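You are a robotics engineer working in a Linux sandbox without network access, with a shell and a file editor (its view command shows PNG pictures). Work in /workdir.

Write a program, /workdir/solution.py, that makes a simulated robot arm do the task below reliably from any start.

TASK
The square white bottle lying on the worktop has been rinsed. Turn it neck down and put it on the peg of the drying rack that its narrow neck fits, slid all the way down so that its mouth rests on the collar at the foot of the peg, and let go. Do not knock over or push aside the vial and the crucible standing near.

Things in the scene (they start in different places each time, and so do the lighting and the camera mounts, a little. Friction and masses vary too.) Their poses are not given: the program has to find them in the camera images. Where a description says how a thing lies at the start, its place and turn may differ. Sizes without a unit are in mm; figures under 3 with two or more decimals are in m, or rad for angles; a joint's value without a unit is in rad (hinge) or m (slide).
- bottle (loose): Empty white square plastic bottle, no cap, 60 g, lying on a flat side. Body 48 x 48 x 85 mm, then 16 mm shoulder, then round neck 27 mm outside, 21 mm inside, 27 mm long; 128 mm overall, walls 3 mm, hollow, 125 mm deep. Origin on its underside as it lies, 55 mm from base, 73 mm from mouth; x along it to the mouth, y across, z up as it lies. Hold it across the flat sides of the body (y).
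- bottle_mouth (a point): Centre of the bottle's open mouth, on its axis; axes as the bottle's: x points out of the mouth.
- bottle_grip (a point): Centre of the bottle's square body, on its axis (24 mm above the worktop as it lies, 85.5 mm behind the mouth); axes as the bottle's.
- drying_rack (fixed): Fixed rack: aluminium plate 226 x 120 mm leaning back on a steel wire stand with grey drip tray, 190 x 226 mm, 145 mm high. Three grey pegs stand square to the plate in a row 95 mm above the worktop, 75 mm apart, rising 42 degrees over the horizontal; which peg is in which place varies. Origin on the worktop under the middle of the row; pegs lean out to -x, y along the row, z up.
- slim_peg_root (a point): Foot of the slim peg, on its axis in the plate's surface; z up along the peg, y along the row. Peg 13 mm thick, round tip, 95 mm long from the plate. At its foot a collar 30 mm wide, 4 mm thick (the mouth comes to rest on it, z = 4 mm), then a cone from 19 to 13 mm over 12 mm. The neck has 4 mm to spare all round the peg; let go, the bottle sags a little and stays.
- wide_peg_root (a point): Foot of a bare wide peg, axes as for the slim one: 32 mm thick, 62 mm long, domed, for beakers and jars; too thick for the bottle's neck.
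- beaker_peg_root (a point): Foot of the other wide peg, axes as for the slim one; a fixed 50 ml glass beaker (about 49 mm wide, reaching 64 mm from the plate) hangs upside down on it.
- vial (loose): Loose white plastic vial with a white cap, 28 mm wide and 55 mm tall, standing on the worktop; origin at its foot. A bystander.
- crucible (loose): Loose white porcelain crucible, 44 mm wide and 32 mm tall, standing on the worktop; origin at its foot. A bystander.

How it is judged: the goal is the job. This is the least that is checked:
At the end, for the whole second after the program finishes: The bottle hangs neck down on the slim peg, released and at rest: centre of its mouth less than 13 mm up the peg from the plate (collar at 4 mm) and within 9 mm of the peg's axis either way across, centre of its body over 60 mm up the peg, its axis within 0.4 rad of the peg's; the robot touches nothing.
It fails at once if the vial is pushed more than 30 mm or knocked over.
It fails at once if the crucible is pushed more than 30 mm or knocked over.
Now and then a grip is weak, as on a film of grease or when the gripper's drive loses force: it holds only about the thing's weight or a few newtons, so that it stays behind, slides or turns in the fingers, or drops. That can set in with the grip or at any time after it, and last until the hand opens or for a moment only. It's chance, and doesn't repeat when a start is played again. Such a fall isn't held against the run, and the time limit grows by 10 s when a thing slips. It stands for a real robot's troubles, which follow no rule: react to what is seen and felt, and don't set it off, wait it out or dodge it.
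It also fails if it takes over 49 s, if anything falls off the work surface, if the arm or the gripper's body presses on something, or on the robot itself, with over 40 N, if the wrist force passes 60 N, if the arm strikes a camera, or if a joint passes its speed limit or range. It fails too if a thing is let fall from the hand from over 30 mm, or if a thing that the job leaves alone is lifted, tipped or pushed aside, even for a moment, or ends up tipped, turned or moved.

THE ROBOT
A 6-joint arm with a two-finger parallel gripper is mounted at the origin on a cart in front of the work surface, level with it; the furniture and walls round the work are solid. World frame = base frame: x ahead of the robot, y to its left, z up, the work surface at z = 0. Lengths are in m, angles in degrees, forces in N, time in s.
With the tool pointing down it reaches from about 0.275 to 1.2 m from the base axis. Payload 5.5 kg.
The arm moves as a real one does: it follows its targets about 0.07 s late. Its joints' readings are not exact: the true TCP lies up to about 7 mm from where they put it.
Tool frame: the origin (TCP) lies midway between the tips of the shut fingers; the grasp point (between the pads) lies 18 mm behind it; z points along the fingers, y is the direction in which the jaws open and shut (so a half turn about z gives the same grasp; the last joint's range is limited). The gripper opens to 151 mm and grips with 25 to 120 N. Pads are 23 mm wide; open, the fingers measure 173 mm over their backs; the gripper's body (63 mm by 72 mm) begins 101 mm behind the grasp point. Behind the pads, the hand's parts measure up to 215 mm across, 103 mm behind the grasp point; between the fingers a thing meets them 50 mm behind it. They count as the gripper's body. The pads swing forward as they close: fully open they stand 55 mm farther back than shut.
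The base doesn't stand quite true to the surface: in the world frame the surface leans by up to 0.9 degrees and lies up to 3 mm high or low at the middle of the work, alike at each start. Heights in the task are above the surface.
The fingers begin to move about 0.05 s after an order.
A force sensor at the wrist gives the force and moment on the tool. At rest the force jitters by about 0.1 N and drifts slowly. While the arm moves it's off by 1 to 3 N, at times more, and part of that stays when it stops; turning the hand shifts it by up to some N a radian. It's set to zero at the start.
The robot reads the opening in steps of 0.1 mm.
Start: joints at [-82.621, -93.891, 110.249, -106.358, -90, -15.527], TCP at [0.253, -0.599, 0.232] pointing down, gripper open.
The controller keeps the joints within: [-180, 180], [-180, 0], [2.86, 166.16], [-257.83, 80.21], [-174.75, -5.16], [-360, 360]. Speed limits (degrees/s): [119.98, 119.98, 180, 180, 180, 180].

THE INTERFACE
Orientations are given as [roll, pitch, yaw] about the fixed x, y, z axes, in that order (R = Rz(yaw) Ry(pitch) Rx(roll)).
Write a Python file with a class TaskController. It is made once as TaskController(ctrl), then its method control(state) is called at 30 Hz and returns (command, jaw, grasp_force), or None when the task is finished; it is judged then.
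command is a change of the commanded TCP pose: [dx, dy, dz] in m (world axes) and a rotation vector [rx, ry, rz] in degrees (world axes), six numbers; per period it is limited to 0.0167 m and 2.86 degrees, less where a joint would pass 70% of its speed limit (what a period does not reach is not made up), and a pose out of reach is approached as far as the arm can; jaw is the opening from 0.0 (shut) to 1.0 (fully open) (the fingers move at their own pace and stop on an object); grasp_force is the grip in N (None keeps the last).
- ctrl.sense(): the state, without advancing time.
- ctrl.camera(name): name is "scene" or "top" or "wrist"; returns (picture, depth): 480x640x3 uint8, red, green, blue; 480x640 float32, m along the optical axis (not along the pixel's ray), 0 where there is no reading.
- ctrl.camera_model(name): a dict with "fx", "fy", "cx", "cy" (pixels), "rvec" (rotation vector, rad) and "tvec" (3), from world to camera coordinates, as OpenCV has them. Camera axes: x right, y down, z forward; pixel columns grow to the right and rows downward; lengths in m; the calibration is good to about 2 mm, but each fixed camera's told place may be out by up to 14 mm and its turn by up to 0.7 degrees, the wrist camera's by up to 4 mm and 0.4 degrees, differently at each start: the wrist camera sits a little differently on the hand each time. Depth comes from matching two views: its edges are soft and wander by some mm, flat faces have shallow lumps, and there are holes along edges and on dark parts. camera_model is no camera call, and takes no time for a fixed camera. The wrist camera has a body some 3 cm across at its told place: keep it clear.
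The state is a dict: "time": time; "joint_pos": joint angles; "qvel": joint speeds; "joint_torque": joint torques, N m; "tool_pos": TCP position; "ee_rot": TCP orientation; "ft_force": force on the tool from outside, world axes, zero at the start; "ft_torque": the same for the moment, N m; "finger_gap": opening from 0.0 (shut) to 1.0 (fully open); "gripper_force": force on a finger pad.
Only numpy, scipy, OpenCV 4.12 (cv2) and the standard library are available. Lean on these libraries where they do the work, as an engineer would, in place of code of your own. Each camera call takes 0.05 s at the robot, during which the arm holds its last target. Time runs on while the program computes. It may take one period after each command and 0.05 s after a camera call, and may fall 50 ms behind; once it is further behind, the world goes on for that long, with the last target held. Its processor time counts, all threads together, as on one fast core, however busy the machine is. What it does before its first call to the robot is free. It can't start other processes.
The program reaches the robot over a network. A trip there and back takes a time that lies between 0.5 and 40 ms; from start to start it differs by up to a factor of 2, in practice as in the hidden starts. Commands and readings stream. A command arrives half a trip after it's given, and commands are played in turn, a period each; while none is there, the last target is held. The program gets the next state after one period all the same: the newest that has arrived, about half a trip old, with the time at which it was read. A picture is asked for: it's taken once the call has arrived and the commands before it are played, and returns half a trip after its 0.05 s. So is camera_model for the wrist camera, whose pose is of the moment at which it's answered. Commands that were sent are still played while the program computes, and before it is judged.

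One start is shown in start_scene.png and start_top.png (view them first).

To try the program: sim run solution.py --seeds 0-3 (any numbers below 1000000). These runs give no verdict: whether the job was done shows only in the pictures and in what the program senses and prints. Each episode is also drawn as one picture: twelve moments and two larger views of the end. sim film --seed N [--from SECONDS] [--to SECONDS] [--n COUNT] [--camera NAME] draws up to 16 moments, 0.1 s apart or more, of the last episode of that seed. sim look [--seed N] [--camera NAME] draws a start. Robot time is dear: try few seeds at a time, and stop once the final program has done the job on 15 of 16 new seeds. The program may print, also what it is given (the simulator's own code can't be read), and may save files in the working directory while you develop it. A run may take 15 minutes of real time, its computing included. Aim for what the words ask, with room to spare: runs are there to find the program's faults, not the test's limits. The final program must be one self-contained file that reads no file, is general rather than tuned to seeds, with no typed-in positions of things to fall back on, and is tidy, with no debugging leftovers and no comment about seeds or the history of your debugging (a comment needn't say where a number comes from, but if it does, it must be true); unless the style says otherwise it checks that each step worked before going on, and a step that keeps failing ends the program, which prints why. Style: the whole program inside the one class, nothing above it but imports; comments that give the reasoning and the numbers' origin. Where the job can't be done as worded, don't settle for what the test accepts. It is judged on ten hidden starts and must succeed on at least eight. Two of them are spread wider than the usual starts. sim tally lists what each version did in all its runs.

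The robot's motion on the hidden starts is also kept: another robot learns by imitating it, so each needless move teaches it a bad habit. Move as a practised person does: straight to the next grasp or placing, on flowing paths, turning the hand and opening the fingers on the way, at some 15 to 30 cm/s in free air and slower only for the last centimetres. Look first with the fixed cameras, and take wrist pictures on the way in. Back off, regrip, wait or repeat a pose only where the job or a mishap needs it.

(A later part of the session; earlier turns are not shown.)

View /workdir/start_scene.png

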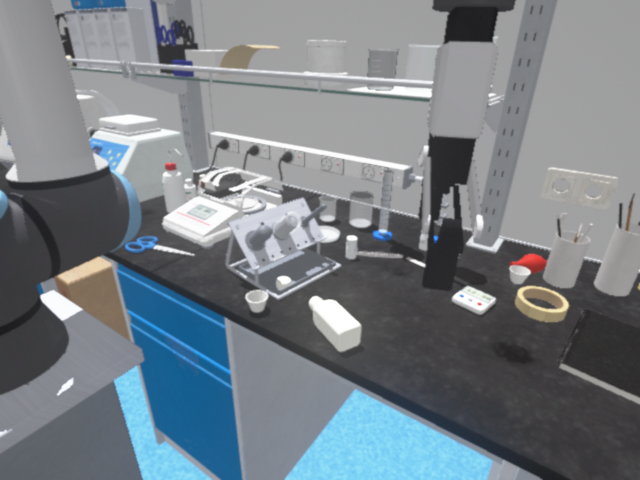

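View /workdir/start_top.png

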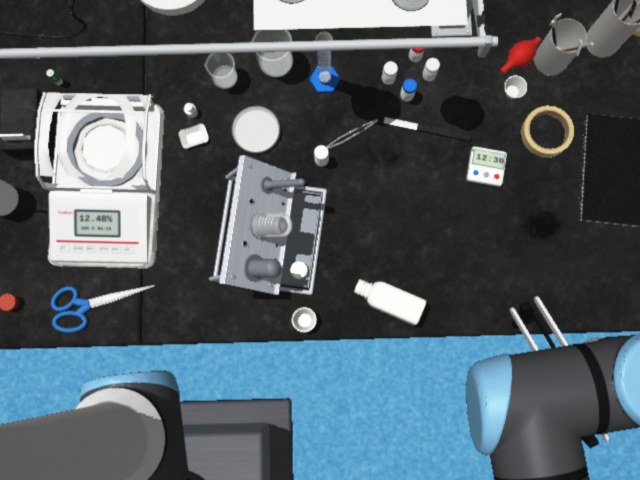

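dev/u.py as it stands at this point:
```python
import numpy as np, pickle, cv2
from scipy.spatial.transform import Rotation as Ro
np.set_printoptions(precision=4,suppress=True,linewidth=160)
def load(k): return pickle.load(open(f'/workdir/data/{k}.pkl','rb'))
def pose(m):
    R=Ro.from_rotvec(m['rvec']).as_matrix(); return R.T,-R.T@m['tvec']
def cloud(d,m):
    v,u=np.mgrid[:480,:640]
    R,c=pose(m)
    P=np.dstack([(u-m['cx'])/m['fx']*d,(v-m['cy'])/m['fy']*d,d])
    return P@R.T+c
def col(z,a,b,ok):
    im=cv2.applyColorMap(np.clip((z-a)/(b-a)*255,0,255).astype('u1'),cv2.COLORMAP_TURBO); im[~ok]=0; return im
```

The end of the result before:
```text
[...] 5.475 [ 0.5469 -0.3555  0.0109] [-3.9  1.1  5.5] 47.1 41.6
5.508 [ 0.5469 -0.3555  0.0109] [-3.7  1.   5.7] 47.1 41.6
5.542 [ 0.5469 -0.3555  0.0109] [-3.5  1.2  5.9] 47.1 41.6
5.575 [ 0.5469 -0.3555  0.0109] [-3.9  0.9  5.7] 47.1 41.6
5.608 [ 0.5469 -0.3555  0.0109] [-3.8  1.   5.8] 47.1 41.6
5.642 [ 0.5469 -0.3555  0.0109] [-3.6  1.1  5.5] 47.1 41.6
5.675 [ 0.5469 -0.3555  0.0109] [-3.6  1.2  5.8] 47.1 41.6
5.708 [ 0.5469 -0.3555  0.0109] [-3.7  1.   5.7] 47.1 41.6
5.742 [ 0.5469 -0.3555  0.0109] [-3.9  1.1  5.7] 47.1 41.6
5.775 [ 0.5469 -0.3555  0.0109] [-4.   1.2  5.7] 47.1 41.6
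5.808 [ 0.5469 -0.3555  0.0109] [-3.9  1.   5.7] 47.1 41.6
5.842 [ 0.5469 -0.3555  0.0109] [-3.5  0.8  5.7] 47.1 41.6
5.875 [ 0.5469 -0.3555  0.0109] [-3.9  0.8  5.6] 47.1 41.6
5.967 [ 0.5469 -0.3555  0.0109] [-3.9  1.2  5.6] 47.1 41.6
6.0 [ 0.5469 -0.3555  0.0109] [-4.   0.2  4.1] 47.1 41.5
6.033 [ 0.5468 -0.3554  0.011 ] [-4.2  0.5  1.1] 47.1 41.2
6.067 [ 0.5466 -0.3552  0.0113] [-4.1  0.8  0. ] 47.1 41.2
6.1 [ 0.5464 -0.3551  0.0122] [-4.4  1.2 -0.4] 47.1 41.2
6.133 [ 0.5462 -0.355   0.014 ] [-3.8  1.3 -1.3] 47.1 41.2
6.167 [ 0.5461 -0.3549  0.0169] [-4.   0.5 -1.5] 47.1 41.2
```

```bash
cd /workdir; cat > solution.py <<'E'
import cv2
import numpy as np
from scipy.optimize import least_squares
from scipy.spatial import cKDTree
from scipy.spatial.transform import Rotation


class TaskController:
    """Hangs the rinsed bottle neck down on the slim peg of the drying rack.

    The top camera finds bottle, rack and obstacles to a few centimetres. The bottle is taken
    with its mouth on the wrist camera's side of the hand, so that this camera later sees neck and
    peg in one picture: its mounting error and the arm's error then drop out of the aim.

    Units are m, rad, N and s. Frames are 4x4 matrices:
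      hand    the tool's axes, origin at the grasp point;
      bottle  origin on its axis 55 mm from the base, x to the mouth, z out of the upper face;
      peg     origin at the slim peg's foot, x down the peg into the plate, y along the row,
              so that a bottle on the peg has the same axes.
    A pose is the hand frame as [x, y, z, roll, pitch, heading], all angles 0 pointing down.
    The steps of the job are generators that yield once per control period.
    """

    class Mishap(Exception):
        """A step did not work."""

    # Sizes from the task's description.
    BASE_X, MOUTH_X, NECK_X = -0.055, 0.073, 0.046
    HALF_WIDTH, NECK_RADIUS = 0.024, 0.0135
    PEG_LENGTH, PEG_RADIUS, COLLAR = 0.095, 0.0065, 0.004
    PEG_HEIGHT, PEG_SPACING, PEG_RISE = 0.095, 0.075, np.radians(42)
    FULL_GAP, TCP_AHEAD, EXPOSURE, RATE = 0.151, 0.018, 0.05, 30

    # The grasp: near the centre of mass (52 mm from the base, going by the walls), so that a weak
    # grip has no moment to hold, and 3 mm above the axis to keep the fingertips off the worktop.
    GRIP_POINT = np.array([-0.003, 0.0, 0.003])
    GRIP_FORCE = 30.0     # ample for 60 g; the bottle slides in the pads before 60 N build up
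    TAKE_GAP = 0.074      # 13 mm a side: twice the wrist camera's error
    LET_GO_GAP = 0.062    # the fingers' backs stay 8 mm clear of the beaker on the next peg
    LEAN = np.radians(20)  # fingers towards the mouth: shares the 42 degrees between pick and place

    HOVER = 0.11          # the bottle is looked at from this far back along the fingers
    LOOK_HEIGHT = 0.135   # mouth above the plate for the first look: 40 mm off the peg's tip
    ENTRY_HEIGHT = 0.107  # and for the last look: 12 mm off the tip
    SEATED = 0.010        # collar 4 mm, about 3 mm more once the bottle sags, and measuring error

    SPEED = 0.25
    TURN_RATE = 1.3       # the interface allows 1.5 rad/s; the rest is for overlapping strokes
    BUMP_FORCE = 20.0     # above the 10 N or so that the hand's own inertia shows
    TOUCH_FORCE = 4.0     # above the 1 to 3 N by which the sensor is off in motion
    ATTEMPTS = 5

    def __init__(self, ctrl):
        cv2.setNumThreads(1)
        self.ctrl = ctrl
        self.headings, self.outlines = self.make_outlines()
        self.plan = np.zeros((0, 6))   # change of pose for each coming period
        self.gap_order = self.FULL_GAP
        self.held = None               # bottle in the hand frame while it is gripped
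        self.bottle = None             # bottle in the world, as last seen
        self.shift = None              # wrist camera's world minus the top camera's
        self.state = ctrl.sense()
        self.pose = self.pose_of_state(self.state, 0.0)   # as commanded
        self.start_pose = self.pose.copy()
        self.free_force = np.array(self.state["ft_force"], float)
        self.wrist_model = ctrl.camera_model("wrist")
        self.mount = np.linalg.inv(self.hand(self.pose)) @ self.camera_frame(self.wrist_model)
        self.script = self.job()

    def control(self, state):
        self.state = state
        # The force's offset wanders as the hand turns; following it slowly leaves the contacts.
        self.free_force += 0.04 * (state["ft_force"] - self.free_force)
        try:
            next(self.script)
        except StopIteration:
            return None
        old = self.hand(self.pose)
        self.pose = self.pose + self.plan[:1].sum(axis=0)
        self.plan = self.plan[1:]
        new = self.hand(self.pose)
        step = (new - old)[:3] @ [0, 0, self.TCP_AHEAD, 1]
        turn = Rotation.from_matrix(new[:3, :3] @ old[:3, :3].T).as_rotvec(degrees=True)
        return np.r_[step, turn], self.gap_order / self.FULL_GAP, self.GRIP_FORCE

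    # ------------------------------------------------------------------ the job

    def job(self):
        try:
            self.survey()
        except self.Mishap as why:
            print(f"Stopped: {why}.")
            return
        for attempt in range(self.ATTEMPTS):
            try:
                if attempt:
                    yield from self.recover()
                if not self.is_seated(self.bottle):
                    yield from self.pick()
                    if not self.is_threaded(self.bottle):
                        yield from self.carry()
                        yield from self.aim()
                    yield from self.slide_down()
                    yield from self.let_go()
                print(f"Done: the mouth is {self.mouth(self.bottle)[0] * 1e3:.1f} mm up the peg.")
                return
            except self.Mishap as why:
                print(f"{self.state['time']:.1f} s: {why}.")
                self.brake()
        yield from self.pause(0.3)
        print(f"Stopped: the job failed {self.ATTEMPTS} times.")

    def pick(self):
        lean = self.choose_lean()
        self.gap_order = self.LET_GO_GAP if self.is_threaded(self.bottle) else self.TAKE_GAP
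        self.travel(self.backed_off(self.grasp_pose(lean), self.HOVER))
        # A camera call holds the arm, so pictures are taken where a stroke has nearly run out.
        yield from self.follow(left=6)
        seen = self.find_free_bottle(self.wrist_view()[0], self.bottle)
        if seen is None:
            raise self.Mishap("the bottle is not where it was seen")
        if self.shift is None:
            # The top camera's error is nearly the same for the rack as for the bottle beside it.
            self.shift = seen[:3, 3] - self.bottle[:3, 3]
            self.peg[:3, 3] += self.shift
        self.bottle = seen
        grasp = self.grasp_pose(lean)
        hover = self.backed_off(grasp, self.HOVER)
        # The correction must be over before the fingertips come down beside the bottle.
        correction = self.stroke(hover - self.goal(), self.SPEED / 2, 0.3)
        self.add(correction)
        self.add(self.stroke(grasp - hover, 0.16, 0.45), max(0, len(correction) - 16))
        yield from self.follow(left=2)
        self.gap_order = 0.0
        yield from self.fingers_at_rest()
        if abs(self.gap() - 2 * self.HALF_WIDTH) > 0.004:
            raise self.Mishap("the fingers did not close on the bottle's flat sides")
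        if self.state["gripper_force"] < self.GRIP_FORCE / 2:
            raise self.Mishap("the grip is weak")
        self.held = np.linalg.inv(self.hand(self.pose)) @ self.bottle
        self.held[1, 3] = 0.0   # the pads centre it
        self.taken_from = self.bottle

    def carry(self):
        self.roll = self.choose_roll(self.held)[1]
        look = self.peg_pose(self.LOOK_HEIGHT)
        # The peg leaves the picture when the hand pitches further than the usual lean leaves it.
        look[4] = min(look[4], self.PEG_RISE - self.LEAN)
        self.travel(look)
        yield from self.follow(left=6)

    def aim(self):
        """Lines the neck up before the peg's tip, until a picture confirms it."""
        for _ in range(4):
            yield from self.sight()
            change = self.peg_pose(self.ENTRY_HEIGHT) - self.goal()
            self.add(self.stroke(change, 0.1, 0.3))
            if np.linalg.norm(change[:3]) < 0.004 and np.linalg.norm(change[3:]) < 0.07:
                return
            yield from self.follow(left=3)
        raise self.Mishap("the neck does not stay in line with the peg")

    def slide_down(self):
        """Slides the bottle down the peg until the collar is felt, or seen, to stop it."""
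        for _ in range(3):
            touched = yield from self.push()
            height = self.mouth(self.hand_now() @ self.held)[0]
            if touched and abs(height - self.COLLAR) < 0.003:
                return
            # Stopped early or not at all: the neck caught, or the bottle moved in the fingers.
            yield from self.pause(0.2)
            yield from self.sight()
            height = self.mouth(self.bottle)[0]
            if self.is_threaded(self.bottle) and height < self.COLLAR + 0.0025:
                return
            if self.is_threaded(self.bottle):
                self.add(self.stroke(self.peg_pose(height + 0.002) - self.goal(), 0.05, 0.3))
                yield from self.follow(left=3)
            else:
                self.add(self.stroke(np.r_[-0.015 * self.peg[:3, 0], 0, 0, 0], 0.1, 0.3))
                yield from self.follow(left=3)
                yield from self.aim()
        raise self.Mishap("the bottle does not go down to the collar")

    def push(self):
        """Moves down the peg, creeping at the end. Returns whether something stopped the bottle."""
        down = self.peg[:3, 0]
        way = self.mouth(self.hand(self.goal()) @ self.held)[0] - self.COLLAR
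        # Creep through the 4 mm either side of where the collar is expected.
        fast = self.stroke(np.r_[down * max(way - 0.008, 0.0), 0, 0, 0], 0.09, 0.4)
        creep = self.stroke(np.r_[down * min(way + 0.004, 0.012), 0, 0, 0], 0.012, 0.1)
        self.add(fast)
        self.add(creep, max(0, len(fast) - 9))
        while len(self.plan):
            yield
            self.watch_grip()
            force = self.state["ft_force"] - self.free_force
            along = force @ down
            across = force - along * down
            size = np.linalg.norm(across)
            if -along > self.TOUCH_FORCE or size > self.BUMP_FORCE:
                # The command runs ahead of the arm: take that lead back.
                lead = (self.pose - self.pose_of_state(self.state, self.pose[5]))[:3] @ down
                self.plan = self.stroke(np.r_[-lead * down, 0, 0, 0], 0.1, 0.05)
                return True
            if size > self.TOUCH_FORCE:
                # Give way sideways, so that the cone at the peg's foot can centre the mouth.
                give = min(2e-5 * (size - self.TOUCH_FORCE), 2e-4)
                self.add(np.r_[across / size * give, 0, 0, 0][None])
        return False

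    def let_go(self):
        expected = self.hand_now() @ self.held
        yield from self.open_and_withdraw(self.LET_GO_GAP)
        self.bottle = expected
        seen = self.find_hanging_bottle(self.wrist_view()[0])
        if seen is None:
            raise self.Mishap("the bottle is not seen on the peg")
        self.bottle = seen
        if not self.is_seated(seen):
            raise self.Mishap("the bottle hangs short of the collar")

    def open_and_withdraw(self, gap):
        self.held = None
        self.gap_order = gap
        yield from self.fingers_at_rest()
        # The fingertips reach 40 mm past the bottle's upper face; 80 mm clears it well.
        self.add(self.stroke(self.backed_off(self.goal(), 0.08) - self.goal(), 0.16, 0.35))
        yield from self.follow()

    # ------------------------------------------------------------------ mishaps

    def recover(self):
        """Leaves the hand empty and open, and the bottle's place known."""
        yield from self.pause(0.3)
        if self.gap_order == 0.0:
            yield from self.fingers_at_rest()
        if self.held is not None and self.gap() > 0.012:
            yield from self.put_down()
        else:
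            self.held = None
            if self.gap_order == 0.0 and self.gap() > 0.012:
                yield from self.open_and_withdraw(self.TAKE_GAP)
            else:
                self.gap_order = self.TAKE_GAP
                rise = np.clip(0.16 - self.pose[2], 0.0, self.HOVER)
                self.add(self.stroke(self.backed_off(self.pose, rise) - self.pose, 0.16, 0.35))
                yield from self.follow()
                yield from self.pause(0.3)   # a fallen bottle comes to rest
        yield from self.find_again()

    def put_down(self):
        """Frees the hand of a bottle that it holds badly, without letting it fall."""
        points, hand = self.wrist_view()
        seen = self.find_held_bottle(points, hand)
        if seen is not None:
            self.held = seen
        bottle = hand @ self.held
        if self.is_threaded(bottle):
            height = self.mouth(bottle)[0]
            if height < self.COLLAR + 0.02:
                yield from self.open_and_withdraw(self.LET_GO_GAP)
                return
            way = (height - self.LOOK_HEIGHT) * self.peg[:3, 0]
            self.add(self.stroke(np.r_[way, 0, 0, 0], 0.08, 0.3))
            yield from self.follow(any_grip=True)
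        # Back to where it lay, as level as the hand's pitch allows.
        rest = self.pose_of(self.taken_from @ np.linalg.inv(self.held), self.pose[5])
        rest[4] = np.clip(rest[4], -0.7, 0.7)
        rest[2] = max(rest[2], self.taken_from[2, 3] + self.GRIP_POINT[2])
        drop = np.array([0, 0, -0.06, 0, 0, 0])
        self.travel(rest - drop)
        yield from self.follow(left=5, any_grip=True)
        self.add(self.stroke(drop, 0.04, 0.2))
        while len(self.plan) and (self.state["ft_force"] - self.free_force)[2] < self.TOUCH_FORCE:
            yield
        self.plan = self.plan[:0]
        yield from self.open_and_withdraw(self.TAKE_GAP)

    def find_again(self):
        points = self.wrist_view()[0]
        seen = self.find_hanging_bottle(points)
        if seen is None:
            seen = self.find_free_bottle(points)
        if seen is None:
            yield
            seen = self.find_with_fixed_cameras()
        if seen is None:
            # The arm may hide it from both.
            self.travel(self.pose_of(self.hand(self.start_pose), self.pose[5]))
            yield from self.follow()
            seen = self.find_with_fixed_cameras()
        if seen is None:
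            raise self.Mishap("no camera finds the bottle")
        self.bottle = seen

    def watch_grip(self, any_grip=False):
        least = 0.012 if any_grip else 2 * self.HALF_WIDTH - 0.005
        if self.held is not None and self.gap() < least:
            raise self.Mishap("the bottle slipped")

    # ------------------------------------------------------------------ where the hand goes

    def grasp_in_bottle(self, lean):
        return self.hand(np.r_[self.GRIP_POINT, 0.0, -lean, 0.0])

    def grasp_pose(self, lean):
        return self.pose_of(self.bottle @ self.grasp_in_bottle(lean), self.pose[5])

    def peg_pose(self, height, held=None, roll=None):
        """The pose that puts the held bottle on the peg's axis, its mouth `height` off the plate."""
        held = self.held if held is None else held
        roll = self.roll if roll is None else roll
        bottle = self.peg @ self.frame([-height - self.MOUTH_X, 0, 0], [roll, 0, 0])
        return self.pose_of(bottle @ np.linalg.inv(held), self.pose[5])

    def backed_off(self, pose, way):
        return pose - np.r_[way * self.hand(pose)[:3, 2], 0, 0, 0]

    def choose_lean(self):
        """The lean nearest the usual one that clears shelf, rack and bystanders at both ends."""
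        best = (np.inf, None)
        for off in (0, 5, -5, -10, 10, -15, -20, -25, 20, -35):
            lean = self.LEAN + np.radians(off)
            grasp = self.grasp_pose(lean)
            poses = [self.backed_off(grasp, way) for way in np.linspace(0, self.HOVER, 4)]
            poses += [grasp + [0, 0, rise, 0, 0, 0] for rise in (0.03, 0.06)]
            cost = 0.1 * off ** 2 + self.crowding(np.array(poses), self.TAKE_GAP)
            if cost < best[0]:
                cost += self.choose_roll(np.linalg.inv(self.grasp_in_bottle(lean)))[0]
                best = min(best, (cost, lean))
        return best[1]

    def choose_roll(self, held):
        """(cost, roll): the bottle may turn about the peg, which takes the wrist off the shelf."""
        best = (np.inf, None)
        for roll in (0, 6, -6, 12, -12, 20, -20):
            cost = 0.3 * roll ** 2
            if cost < best[0]:
                poses = [self.peg_pose(height, held, np.radians(roll))
                         for height in (self.COLLAR, 0.06, self.LOOK_HEIGHT)]
                poses.append(self.backed_off(poses[0], 0.08))
                cost += self.crowding(np.array(poses), 2 * self.HALF_WIDTH)
                best = min(best, (cost, np.radians(roll)))
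        return best

    def crowding(self, poses, gap, held=None):
        """How far hand and bottle come inside a 10 mm margin of the obstacles, summed in mm^2."""
        side = gap / 2
        back = 0.08 - np.sqrt(0.08 ** 2 - side ** 2)   # the pads swing on 80 mm links
        # Balls (x, y, z, radius) round the hand's outline, as described and as the wrist camera
        # shows it: pad, finger, knuckle and link; body; wrist, with a wider berth; camera.
        finger = [(side + 0.003, 0.006 - back, 0.010), (side + 0.004, -0.012 - back, 0.011),
                  (side + 0.010, -0.030 - back, 0.014), (side + 0.016, -0.052 - back, 0.021),
                  (side / 2 + 0.020, -0.095, 0.021), (0.014, -0.130, 0.023)]
        balls = [(0, sign * y, z, r) for y, z, r in finger for sign in (1, -1)]
        balls += [(0, 0, z, 0.05) for z in (-0.17, -0.22, -0.27)]
        balls += [(0, 0, z, 0.075) for z in (-0.32, -0.36, -0.40)]
        balls.append((*self.mount[:3, 3], 0.035))
        if held is not None:
            balls += [(*(held @ [x, 0, 0, 1])[:3], r)
                      for x, r in ((-0.035, 0.034), (-0.005, 0.03), (0.025, 0.03), (0.062, 0.02))]
        balls = np.array(balls)
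        turns = Rotation.from_euler("xyz", poses[:, 3:] + [np.pi, 0, 0]).as_matrix()
        centres = balls[:, :3] @ turns.transpose(0, 2, 1) + poses[:, None, :3]
        if self.shift is not None:
            centres -= self.shift
        distance = self.obstacles.query(centres, distance_upper_bound=0.09)[0].min(axis=0)
        return np.sum((np.maximum(balls[:, 3] + 0.010 - distance, 0.0) * 1e3) ** 2)

    # ------------------------------------------------------------------ motion

    def stroke(self, change, speed, ramp):
        """A change of pose spread over periods, with smooth ramps. Strokes add up, and so blend."""
        time = max(np.linalg.norm(change[:3]) / speed, np.linalg.norm(change[3:]) / self.TURN_RATE)
        shares = np.convolve(np.ones(max(1, int(np.ceil(time * self.RATE)))),
                             np.hanning(round(ramp * self.RATE) + 2)[1:-1])
        return np.outer(shares / shares.sum(), change)

    @staticmethod
    def blend(plan, stroke, delay=0):
        total = np.zeros((max(len(plan), delay + len(stroke)), 6))
        total[:len(plan)] = plan
        total[delay:delay + len(stroke)] += stroke
        return total

    def add(self, stroke, delay=0):
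        self.plan = self.blend(self.plan, stroke, delay)

    def goal(self):
        return self.pose + self.plan.sum(axis=0)

    def travel(self, goal):
        """Goes to a distant pose: lifting first if need be, bowing round the rack only if need be."""
        start = self.goal()
        change = goal - start
        rise = np.array([0, 0, max(change[2], 0.0), 0, 0, 0])
        away = np.r_[-self.peg[:2, 0] / np.cos(self.PEG_RISE), 0, 0, 0, 0]
        up = np.array([0, 0, 1.0, 0, 0, 0])
        best = (np.inf, None)
        for bow in (0 * up, 0.03 * away, 0.06 * away, 0.06 * up, 0.06 * (up + away), 0.12 * up):
            for delay in ((9, 18) if rise[2] > 0.03 else (0,)):
                cost = delay + 1e3 * np.linalg.norm(bow)
                if cost >= best[0]:
                    continue
                plan = self.blend(self.stroke(rise, 0.2, 0.45),
                                  self.stroke(change - rise, self.SPEED, 0.5), delay)
                plan += np.outer(np.diff(np.sin(np.linspace(0, np.pi, len(plan) + 1)) ** 2), bow)
                path = start + np.cumsum(plan, axis=0)[8::3]
                gap = self.gap_order if self.held is None else 2 * self.HALF_WIDTH
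                cost += self.crowding(path, gap, self.held)
                if cost < best[0]:
                    best = (cost, plan)
        self.add(best[1])

    def follow(self, left=0, any_grip=False):
        """Plays the plan until `left` periods remain, minding the grip and the wrist force."""
        while len(self.plan) > left:
            yield
            self.watch_grip(any_grip)
            if np.linalg.norm(self.state["ft_force"] - self.free_force) > self.BUMP_FORCE:
                raise self.Mishap("the hand ran into something")

    def brake(self):
        """Drops the plan: a soft stop in free air, a dead stop against something."""
        pressing = np.linalg.norm(self.state["ft_force"] - self.free_force) > self.BUMP_FORCE
        shares = [-1.0, -1.0, -1.0] if pressing else np.linspace(1, 0, 7)[1:-1]
        self.plan = np.outer(shares, self.plan[:1].sum(axis=0))

    def pause(self, time):
        for _ in range(round(time * self.RATE)):
            yield

    def fingers_at_rest(self):
        yield from self.pause(0.13)   # the order's trip and the fingers' delay
        for _ in range(2 * self.RATE):
            before = self.gap()
            yield
            if abs(self.gap() - before) < 0.0003:
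                return

    def gap(self):
        return self.state["finger_gap"] * self.FULL_GAP

    # ------------------------------------------------------------------ frames

    @staticmethod
    def frame(origin, angles):
        frame = np.eye(4)
        frame[:3, :3] = Rotation.from_euler("xyz", angles).as_matrix()
        frame[:3, 3] = origin
        return frame

    @staticmethod
    def local(points, frame):
        return (points - frame[:3, 3]) @ frame[:3, :3]

    @staticmethod
    def camera_frame(model):
        frame = np.eye(4)
        frame[:3, :3] = Rotation.from_rotvec(np.ravel(model["rvec"])).as_matrix()
        frame[:3, 3] = np.ravel(model["tvec"])
        return np.linalg.inv(frame)

    def hand(self, pose):
        return self.frame(pose[:3], pose[3:] + [np.pi, 0, 0])

    def hand_now(self):
        return self.hand(self.pose_of_state(self.state, self.pose[5]))

    @staticmethod
    def pose_of(hand, near):
        """The pose of a hand frame, with the heading nearest `near` that the last joint allows."""
        angles = Rotation.from_matrix(hand[:3, :3] * [1, -1, -1]).as_euler("xyz")
        # The last joint (+-360 degrees) stands at the base's angle (-85 to 0 here) minus the heading.
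        headings = angles[2] + 2 * np.pi * np.array([-1, 0, 1])
        headings = headings[(headings > np.radians(-355)) & (headings < np.radians(270))]
        return np.r_[hand[:3, 3], angles[:2], headings[np.argmin(abs(headings - near))]]

    def pose_of_state(self, state, near):
        tool = self.frame(state["tool_pos"], np.radians(state["ee_rot"]))
        tool[:3, 3] -= self.TCP_AHEAD * tool[:3, 2]
        return self.pose_of(tool, near)

    def mouth(self, bottle):
        """The mouth's height above the plate and its distance from the peg's axis."""
        x, y, z = self.local((bottle @ [self.MOUTH_X, 0, 0, 1])[:3], self.peg)
        return -x, np.hypot(y, z)

    def is_threaded(self, bottle):
        height, offset = self.mouth(bottle)
        return (-0.01 < height < self.PEG_LENGTH - 0.01 and offset < 0.01
                and bottle[:3, 0] @ self.peg[:3, 0] > np.cos(0.7))

    def is_seated(self, bottle):
        return self.is_threaded(bottle) and self.mouth(bottle)[0] < self.SEATED

    # ------------------------------------------------------------------ fixed cameras

    @staticmethod
    def cloud(depth, model, camera, step=1):
        rows, columns = np.ogrid[:depth.shape[0]:step, :depth.shape[1]:step]
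        depth = depth[::step, ::step]
        points = np.dstack([(columns - model["cx"]) / model["fx"] * depth,
                            (rows - model["cy"]) / model["fy"] * depth, depth])
        return cv2.transform(points.astype(np.float32), camera[:3])

    def fixed_view(self, name):
        """(points, valid, pale) as images, with z the height above the worktop."""
        picture, depth = self.ctrl.camera(name)
        model = self.ctrl.camera_model(name)
        points, valid = self.cloud(depth, model, self.camera_frame(model)), depth > 0
        pale = cv2.inRange(picture, (110,) * 3, (255,) * 3) > 0
        dark = valid & ~pale & (abs(points[..., 2]) < 0.04) & (points[..., 0] > 0.35)
        top = points[::6, ::6][dark[::6, ::6]].astype(float)
        if len(top) < 100:
            raise self.Mishap(f"the {name} camera does not show the worktop")
        basis, near = np.c_[top[:, :2], np.ones(len(top))], slice(None)
        for limit in (0.012, 0.007, 0.005, 0.005):
            plane = np.linalg.lstsq(basis[near], top[near, 2], rcond=None)[0]
            near = abs(basis @ plane - top[:, 2]) < limit
        points[..., 2] -= points[..., 0] * plane[0] + points[..., 1] * plane[1] + plane[2]
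        return points, valid, pale

    def survey(self):
        points, valid, pale = self.fixed_view("top")
        self.bottle = self.match_outline(points[valid & pale])
        if self.bottle is None:
            raise self.Mishap("the top camera does not show the bottle")
        self.peg = self.find_slim_peg(points, valid)
        # Obstacles: what stands on the worktop, and the shelf. What is high and near is the arm.
        found = points[::2, ::2][valid[::2, ::2]]
        x, z = found[:, 0], found[:, 2]
        found = found[(z > 0.02) & (x > np.where(z < 0.22, 0.3, 0.55))]
        found = found[self.bottle_distance(self.local(found, self.bottle)) > 0.015]
        self.obstacles = cKDTree(found, balanced_tree=False)

    def find_with_fixed_cameras(self):
        for name in ("top", "scene"):
            points, valid, pale = self.fixed_view(name)
            seen = self.match_outline(points[valid & pale])
            if seen is not None:
                if name == "top" and self.shift is not None:
                    seen[:3, 3] += self.shift
                return seen
        return None

    def find_slim_peg(self, points, valid):
        """The rack is the largest face that leans as its plate does."""
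        weight = cv2.blur(valid.astype(np.float32), (7, 7))[::2, ::2, None]
        smooth = cv2.blur(points * valid[..., None], (7, 7))[::2, ::2] / np.maximum(weight, 1e-3)
        normals = np.cross(np.gradient(smooth, axis=0), np.gradient(smooth, axis=1))
        normals /= np.linalg.norm(normals, axis=2, keepdims=True) + 1e-12
        face = points[::2, ::2]
        leaning = (valid[::2, ::2] & (abs(normals[..., 2] - np.sin(self.PEG_RISE)) < 0.13)
                   & (abs(face[..., 2] - self.PEG_HEIGHT) < 0.04))
        face, normals = face[leaning], normals[leaning]
        plate, heading = face[:0], 0.0
        for trial in np.radians(np.arange(0, 360, 4)):
            inward = self.frame(0, [0, self.PEG_RISE, trial])[:3, 0]
            facing = face[normals @ inward < -0.96]
            if len(facing) > len(plate):
                counts, edges = np.histogram(facing @ inward, np.arange(-1.5, 1.5, 0.004))
                level = edges[np.convolve(counts, [1, 1, 1], "same").argmax()] + 0.002
                facing = facing[abs(facing @ inward - level) < 0.006]
                if len(facing) > len(plate):
                    plate, heading = facing, trial
        if len(plate) < 150:
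            raise self.Mishap("the top camera does not show the rack")

        # Square the frame to the plate and move it to the middle of the row.
        rack = self.frame(np.median(plate, axis=0), [0, self.PEG_RISE, heading])
        near = points[valid & (abs(points[..., 2] - 0.115) < 0.07)]
        near = near[np.linalg.norm(near - rack[:3, 3], axis=1) < 0.2]
        for reach in (0.15, 0.15, 0.125, 0.125):
            x, y, _ = self.local(near, rack).T
            on = (abs(x) < 0.006) & (abs(y) < reach) & (abs(near[:, 2] - self.PEG_HEIGHT) < 0.037)
            slope, level = np.polyfit(y[on], x[on], 1)
            middle = np.percentile(y[on], [1, 99]).mean()
            origin = (rack @ [level + slope * middle, middle, 0, 1])[:3]
            origin += rack[:3, 2] * (self.PEG_HEIGHT - origin[2]) / rack[2, 2]
            heading -= slope / np.cos(self.PEG_RISE)
            rack = self.frame(origin, [0, self.PEG_RISE, heading])

        # Of the three places in the row, the slim peg's shows the least standing off the plate.
        x, y, z = self.local(near, rack).T
        off_plate = y[(x < -0.02) & (x > -0.1) & (abs(z) < 0.035)]
        places = self.PEG_SPACING * np.array([-1, 0, 1])
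        sizes = [np.sum(abs(off_plate - place) < 0.035) for place in places]
        return rack @ self.frame([0, places[np.argmin(sizes)], 0], [0, 0, 0])

    # ------------------------------------------------------------------ the bottle's shape

    def bottle_distance(self, points):
        """Signed distance to the bottle. Corner radius and shoulder are fitted to wrist pictures."""
        corner, shoulder, power = 0.0095, 0.032, 5
        x = points[..., 0]
        along = np.clip((x - self.NECK_X) / shoulder + 1, 0.0, 1.0)
        taper = self.HALF_WIDTH - self.NECK_RADIUS
        radius = corner + (self.NECK_RADIUS - corner) * along ** power
        flat = self.HALF_WIDTH - taper * along ** power - radius
        y, z = abs(points[..., 1]) - flat, abs(points[..., 2]) - flat
        side = np.hypot(np.maximum(y, 0), np.maximum(z, 0)) + np.minimum(np.maximum(y, z), 0) - radius
        slope = np.where(along < 1, taper * power * along ** (power - 1) / shoulder, 0.0)
        return np.maximum(side / np.hypot(1, slope), np.maximum(self.BASE_X - x, x - self.MOUTH_X))

    def make_outlines(self):
        """The lying bottle from above on a 4 mm grid, every 10 degrees: + inside, - just outside."""
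        headings = np.radians(np.arange(0, 360, 10))
        grid = np.mgrid[-22:23, -22:23, 0:1].reshape(3, -1).T * 0.004
        outlines = []
        for heading in headings:
            distance = self.bottle_distance(self.local(grid, self.frame(0, [0, 0, heading])))
            inside, around = distance < 0, (distance > 0.002) & (distance < 0.014)
            outlines.append((1.0 * inside - around) / inside.sum())
        return headings, np.array(outlines, np.float32)

    def match_outline(self, points):
        """The frame of the lying bottle among pale points, to about 4 mm and 5 degrees, or None."""
        cell, corner, size = 0.004, np.array([0.2, -0.9]), (180, 330)   # covers the worktop
        low = points[(points[:, 2] > 0.015) & (points[:, 2] < 0.085)]
        cells = np.round((low[:, :2] - corner) / cell).astype(int)
        cells = cells[((cells >= 0) & (cells < size)).all(axis=1)]
        image = np.zeros(size, np.uint8)
        image[cells[:, 0], cells[:, 1]] = 1
        image = cv2.morphologyEx(image, cv2.MORPH_CLOSE, np.ones((3, 3), np.uint8))
        # The bottle's axis is about 6 cells from its edges.
        inset = cv2.distanceTransform(image, cv2.DIST_L2, 3)
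        rows, columns = np.nonzero((inset > 3.5) & (cv2.dilate(inset, np.ones((9, 9))) < 9))
        if not len(rows):
            return None
        patches = np.lib.stride_tricks.sliding_window_view(np.pad(image, 22), (45, 45))[rows, columns]
        scores = patches.reshape(len(rows), -1).astype(np.float32) @ self.outlines.T
        place, turn = np.unravel_index(scores.argmax(), scores.shape)
        if scores[place, turn] < 0.55:   # a bottle in the clear scores about 0.9
            return None
        x, y = corner + cell * np.array([rows[place], columns[place]])
        return self.frame([x, y, self.HALF_WIDTH], [0, 0, self.headings[turn]])

    # ------------------------------------------------------------------ wrist camera

    def wrist_view(self):
        """(points, hand frame): the pale surfaces in a wrist picture, without the soft edges."""
        before = self.state
        picture, depth = self.ctrl.camera("wrist")
        self.state = after = self.ctrl.sense()
        # The picture is from the start of the call's 0.05 s, between these two readings.
        span = max(after["time"] - before["time"], self.EXPOSURE)
        first, last = (self.pose_of_state(state, self.pose[5]) for state in (before, after))
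        hand = self.hand(last + (first - last) * self.EXPOSURE / span)
        box = np.ones((3, 3), np.uint8)
        jump = cv2.dilate(depth, box) - cv2.erode(np.where(depth > 0, depth, np.float32(9)), box)
        self.pale = cv2.inRange(picture, (90,) * 3, (255,) * 3)[::2, ::2] > 0
        good = ((depth > 0) & (depth < 0.8) & (jump < 0.008))[::2, ::2]
        self.surfaces = self.cloud(depth, self.wrist_model, hand @ self.mount, 2)[good].astype(float)
        return self.surfaces[self.pale[good]], hand

    def fit_bottle(self, points, guess):
        """(frame, area): the bottle fitted to points, and the share of its outline they cover."""
        points = points[np.linalg.norm(points - guess[:3, 3], axis=1) < 0.11]

        def misfit(change, near):
            turn = cv2.Rodrigues(change[3:] * 20)[0]   # scaled to the movement 50 mm out
            return self.bottle_distance((near - change[:3]) @ turn)

        for gate in (0.015, 0.006, 0.003):
            near = self.local(points, guess)
            near = near[abs(self.bottle_distance(near)) < gate]
            if len(near) < 100:
                return guess, 0.0
            change = least_squares(misfit, np.zeros(6), args=(near[::1 + len(near) // 900],),
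                                   loss="soft_l1", f_scale=gate / 3, x_scale=1e-3, ftol=1e-3,
                                   gtol=None, max_nfev=12).x
            guess = guess @ self.frame(change[:3], change[3:] * 20)
        near = self.local(points, guess)
        near = near[abs(self.bottle_distance(near)) < 0.002]
        if np.sum(near[:, 0] > self.NECK_X + 0.005) < 15:   # without the neck it could be any face
            return guess, 0.0
        cells = np.unique(np.floor(near[:, :2] / 0.008) @ [1, 100])
        return guess, len(cells) / 88   # the whole outline covers about 88 cells of 8 mm

    def find_free_bottle(self, points, expected=None):
        """The bottle lying in view, or hanging on the peg if it is expected there; or None."""
        if expected is not None and self.is_threaded(expected):
            return self.find_hanging_bottle(points)
        guess = self.match_outline(points)
        if guess is None:
            guess = expected
        if guess is None:
            return None
        seen, area = self.fit_bottle(points, guess)
        if area < 0.5:
            return None
        # Its rounded corners tell the roll only roughly; nearly level means flat on the worktop.
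        roll, pitch, heading = Rotation.from_matrix(seen[:3, :3]).as_euler("xyz")
        return self.frame(seen[:3, 3], [0, 0, heading]) if np.hypot(roll, pitch) < 0.05 else seen

    def without_rack(self, points):
        x, y, z = self.local(points, self.peg).T
        return points[(x < -self.COLLAR - 0.003) & (np.hypot(y, z) > self.PEG_RADIUS + 0.002)]

    def find_hanging_bottle(self, points):
        points = self.without_rack(points)
        x, y, z = self.local(points, self.peg).T
        length = -x[(abs(y) < 0.02) & (abs(z) < 0.04) & (x > -0.24)]
        if len(length) < 200:
            return None
        height = np.clip(np.percentile(length, 1) - 0.004, self.COLLAR, self.PEG_LENGTH)
        guess = (self.peg @ self.frame([-height, 0, 0], [self.roll, -0.15, 0])
                 @ self.frame([-self.MOUTH_X, 0, 0], [0, 0, 0]))
        seen, area = self.fit_bottle(points, guess)
        return seen if area > 0.4 and self.is_threaded(seen) else None

    def find_held_bottle(self, points, hand):
        """The bottle in the hand frame, or None."""
        points = self.local(self.without_rack(points), hand)
        points = points[(abs(points[:, 1]) < 0.03) & (points[:, 2] > -0.08)
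                        & (np.linalg.norm(points, axis=1) < 0.125)]
        seen, area = self.fit_bottle(points, self.held)
        strip = points[abs(points[:, 1] - seen[1, 3]) < 0.01]
        if len(strip) < 100:
            return None
        if area < 0.5 or np.mean(abs(self.bottle_distance(self.local(strip, seen))) < 0.003) < 0.85:
            # It has turned or slid between the pads: start from the line of its upper face.
            dx, dz, x, z = cv2.fitLine(np.float32(strip[:, ::2]), cv2.DIST_L1, 0, 1e-3, 1e-3).ravel()
            guess = self.frame([x, 0, z], [np.pi, -np.arctan2(dz * np.sign(dx), abs(dx)), 0])
            front = np.percentile(self.local(strip, guess)[:, 0], 99)
            guess = guess @ self.frame([front - self.MOUTH_X + 0.003, 0, -self.HALF_WIDTH], [0, 0, 0])
            seen, area = max((seen, area), self.fit_bottle(points, guess), key=lambda fit: fit[1])
        return seen if area > 0.4 else None

    def fit_peg(self, points):
        """The peg's frame, fitted to the peg and the plate about it; or None."""
        points = points[np.linalg.norm(points - self.peg[:3, 3], axis=1) < 0.14]
        points = points[self.bottle_distance(self.local(points, self.bottle)) > 0.006]
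        # First the ridge that the peg makes when looked at along its axis, and the tip's height.
        x, y, z = self.local(points, self.peg).T
        shaft = (x < -0.035) & (x > -0.115)
        edges = np.arange(-0.03, 0.0301, 0.002)
        ridge = cv2.blur(np.histogram2d(y[shaft], z[shaft], [edges, edges])[0], (3, 5))
        across, up = edges[list(np.unravel_index(ridge.argmax(), ridge.shape))] + [0.001, -0.004]
        on = (x < -0.02) & (np.hypot(y - across, z - up) < self.PEG_RADIUS + 0.003)
        if on.sum() < 60:
            return None
        peg = self.peg @ self.frame([np.percentile(x[on], 1) + self.PEG_LENGTH, across, up], [0, 0, 0])

        def to_peg(near):
            beyond = np.minimum(near[:, 0] + self.PEG_LENGTH - self.PEG_RADIUS, 0.0)
            return np.sqrt(beyond ** 2 + near[:, 1] ** 2 + near[:, 2] ** 2) - self.PEG_RADIUS

        def misfit(change, shaft, plate):
            turn = cv2.Rodrigues(np.r_[0.0, change[3:] * 20])[0]
            # The last terms hold the direction a little, for when only a short piece is in view.
            return np.r_[to_peg((shaft - change[:3]) @ turn), (plate - change[:3]) @ turn[:, 0],
                         change[3:] * 2]

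        for gate in (0.005, 0.002):
            near = self.local(points, peg)
            shaft = near[(near[:, 0] < -0.018) & (abs(to_peg(near)) < gate)]
            plate = near[(abs(near[:, 0]) < 1.5 * gate) & (abs(near[:, 1]) < 0.11)
                         & (abs(near[:, 2]) < 0.05) & (np.hypot(near[:, 1], near[:, 2]) > 0.02)]
            if len(shaft) < 60:
                return None
            change = least_squares(misfit, np.zeros(5), args=(shaft, plate[::1 + len(plate) // 300]),
                                   loss="soft_l1", f_scale=gate / 2, x_scale=1e-3, ftol=1e-3,
                                   gtol=None, max_nfev=12).x
            peg = peg @ self.frame(change[:3], np.r_[0.0, change[3:] * 20])
        # A wide peg would show more points beside the slim one's outline than on it.
        near = self.local(points, peg)
        beside = (near[:, 0] < -0.02) & (to_peg(near) > 0.003) & (to_peg(near) < 0.012)
        return peg if beside.sum() < 0.5 * len(shaft) else None

    def sight(self):
        """Measures the bottle in the hand and, unless the bottle covers it, the peg."""
        points, hand = self.wrist_view()
        held = self.find_held_bottle(points, hand)
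        if held is None:
            raise self.Mishap("the bottle is not seen between the fingers")
        slip = np.linalg.inv(self.held) @ held
        self.held, self.bottle = held, hand @ held
        yield
        if self.mouth(self.bottle)[0] > self.PEG_LENGTH - 0.01:
            peg = self.fit_peg(self.surfaces)
            if peg is None:
                raise self.Mishap("the wrist camera does not show the slim peg")
            self.peg = peg
        if slip[0, 0] < np.cos(0.1):
            cost, self.roll = self.choose_roll(held)
            # Beyond this the hand's margins are used up, or the camera loses sight of the peg.
            if cost > 300 or not -0.5 < self.peg_pose(self.COLLAR)[4] < 0.9:
                raise self.Mishap("the bottle has turned too far in the fingers")
E
sed -i 's/^        self.shift = None              # wrist.*/        self.roll = 0.0                # of the bottle about the peg\n&/' solution.py
cat > dev/dbg.py <<'E'


import pickle, os, time
_Base = TaskController
class TaskController(_Base):
    FAULT = None
    def __init__(s, ctrl):
        s.rec = []; s.log = []
        outer = s
        class C:
            def __getattr__(_, n): return getattr(ctrl, n)
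            def camera(_, n):
                r = ctrl.camera(n); outer.rec.append(dict(name=n, im=r[0], de=r[1], st=outer.state, after=ctrl.sense(), model=ctrl.camera_model(n) if n != 'wrist' else outer.wrist_model,
                    held=outer.held, peg=getattr(outer,'peg',np.eye(4)).copy(), bottle=outer.bottle, pose=outer.pose.copy(), mount=outer.mount, roll=outer.roll, shift=outer.shift)); return r
        np.set_printoptions(precision=1, suppress=True, linewidth=200)
        super().__init__(C())
        s.file = f'/workdir/data/r{len([f for f in os.listdir("/workdir/data") if f.startswith("r")])}.pkl'; print(s.file)
        open(s.file,'wb').close()
    def say(s, *a): print(f"  {s.state['time']:.2f}", *a)
    def e(s, T): return np.r_[T[:3,3]*1e3, Rotation.from_matrix(T[:3,:3]).as_euler('xyz', degrees=True)]
    def control(s, st):
        r = super().control(st)
        s.log.append((st, s.pose.copy(), s.free_force.copy(), None if r is None else r[0], s.gap_order))
        if r is None:
            s.say('drift', (s.pose_of_state(st, s.pose[5]) - s.pose)*1e3, 'maxstep', max(np.linalg.norm(l[3][:3]) for l in s.log[:-1])*30, max(np.linalg.norm(l[3][3:]) for l in s.log[:-1]))
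            pickle.dump((s.log, s.rec), open(s.file, 'wb'))
        return r
    def fit_bottle(s, p, g):
        r = super().fit_bottle(p, g); s.say('fit', s.e(r[0]), 'area %.2f' % r[1], 'moved', s.e(np.linalg.inv(g) @ r[0])); return r
    def fit_peg(s, p):
        r = super().fit_peg(p); s.say('peg', None if r is None else (s.e(r), 'moved', s.e(np.linalg.inv(s.peg) @ r))); return r
    def choose_lean(s):
        r = super().choose_lean(); s.say('lean', np.degrees(r).round()); return r
    def travel(s, g):
        a = s.goal(); super().travel(g); path = s.pose + np.cumsum(s.plan, 0)
        s.say('travel', len(s.plan), 'turn', np.degrees(g[5]-a[5]).round(), 'roll', np.degrees(s.roll).round(), 'crowd %.0f' % s.crowding(path[8::3], s.gap_order or .048, s.held), 'len %.2f/%.2f' % (np.linalg.norm(s.plan[:,:3],axis=1).sum(), np.linalg.norm((g-a)[:3])))
    def push(s):
        n = len(s.log); r = yield from super().push()
        F = np.array([(l[0]['ft_force'] - l[2]) @ s.peg[:3,:3] for l in s.log[n:]] + [(s.state['ft_force']-s.free_force) @ s.peg[:3,:3]])
        s.say('push', r, 'mouth', np.array(s.mouth(s.hand_now() @ s.held))*1e3, 'Fmax', abs(F[:-4]).max(0) if len(F)>4 else 0, 'end', F[-1]); return r
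    def let_go(s):
        yield from super().let_go(); s.say('hung', np.array(s.mouth(s.bottle))*1e3, s.e(np.linalg.inv(s.peg) @ s.bottle)[3:])
E
cat > dev/go.sh <<'E'
#!/bin/bash
cd /workdir; cat solution.py dev/dbg.py $2 > dev/t.py; sim run dev/t.py --seeds $1
E
chmod +x dev/go.sh
cat > dev/off.py <<'E'
from u import *
import sys,time; sys.path.insert(0,'..')
from solution import TaskController as T
class Fake:
    def __init__(s,d): s.d=d
    def sense(s): return s.d['st']
    def camera(s,n): return s.d[n][:2]
    def camera_model(s,n): return s.d[n][2]
if __name__=='__main__':
  for k in range(12):
    c=T(Fake(load(f'g{k}')));t=time.process_time();c.survey();t1=time.process_time();l=c.choose_lean();t2=time.process_time()
    g=c.grasp_pose(l);c.travel(c.backed_off(g,.11));t3=time.process_time()
    c.pose=g;c.plan=c.plan[:0];c.held=np.linalg.inv(c.grasp_in_bottle(l));cost,c.roll=c.choose_roll(c.held);look=c.peg_pose(c.LOOK_HEIGHT);c.travel(look);t4=time.process_time()
    path=c.pose+np.cumsum(c.plan,0)
    print(k,c.bottle[:2,3],np.degrees(g[5]).round(),c.peg[:3,3],np.degrees([l,c.roll,look[5]]).round(),'cost',round(c.crowding(g[None],c.TAKE_GAP)),round(cost),round(c.crowding(path[8::3],.048,c.held)),len(c.plan),'t',np.diff([t,t1,t2,t3,t4]))
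E
cd dev; python3 off.py
```

```text
0 [ 0.52  -0.296] -140.0 [ 0.5232 -0.0979  0.095 ] [  20.    0. -283.] cost 0 0 0 83 t [0.1904 0.0327 0.001  0.0146]
1 [ 0.54 -0.34] -130.0 [ 0.4305 -0.0693  0.095 ] [  15.    0. -259.] cost 0 0 0 78 t [0.3004 0.0334 0.0009 0.0142]
2 [ 0.556 -0.292] -40.0 [ 0.4938 -0.1006  0.095 ] [20.  0. 82.] cost 0 0 0 76 t [0.2631 0.0326 0.0009 0.0146]
3 [ 0.62  -0.352] 50.0 [ 0.5412 -0.0996  0.095 ] [20.  0. 80.] cost 0 0 0 45 t [0.2878 0.0445 0.0008 0.0022]
4 [ 0.484 -0.432] 20.0 [ 0.5249 -0.0791  0.095 ] [20.  0. 85.] cost 0 0 0 55 t [0.2732 0.0188 0.0129 0.0026]
5 [ 0.54 -0.36] 100.0 [ 0.4192 -0.1253  0.095 ] [20.  0. 80.] cost 0 1 0 45 t [0.2869 0.0197 0.0129 0.0021]
6 [ 0.476 -0.332] -90.0 [ 0.5413 -0.1311  0.095 ] [20.  0. 87.] cost 0 0 0 97 t [0.2724 0.0445 0.0008 0.0026]
7 [ 0.492 -0.408] -100.0 [ 0.5091 -0.1416  0.095 ] [  20.    0. -276.] cost 0 0 0 96 t [0.2634 0.0315 0.013  0.0023]
8 [ 0.428 -0.412] -30.0 [ 0.505  -0.0781  0.095 ] [20.  0. 96.] cost 0 0 0 77 t [0.2799 0.0316 0.0007 0.0145]
9 [ 0.44  -0.304] -120.0 [ 0.4681 -0.1096  0.095 ] [  20.    0. -263.] cost 0 0 0 84 t [0.2774 0.0453 0.0009 0.0022]
10 [ 0.412 -0.416] -20.0 [ 0.5489 -0.1173  0.095 ] [20.  0. 81.] cost 0 0 0 67 t [0.2477 0.0312 0.0007 0.0143]
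11 [ 0.516 -0.46 ] -240.0 [ 0.5152 -0.2257  0.095 ] [  20.    0. -280.] cost 0 0 0 47 t [0.2785 0.0323 0.001  0.0141]
```

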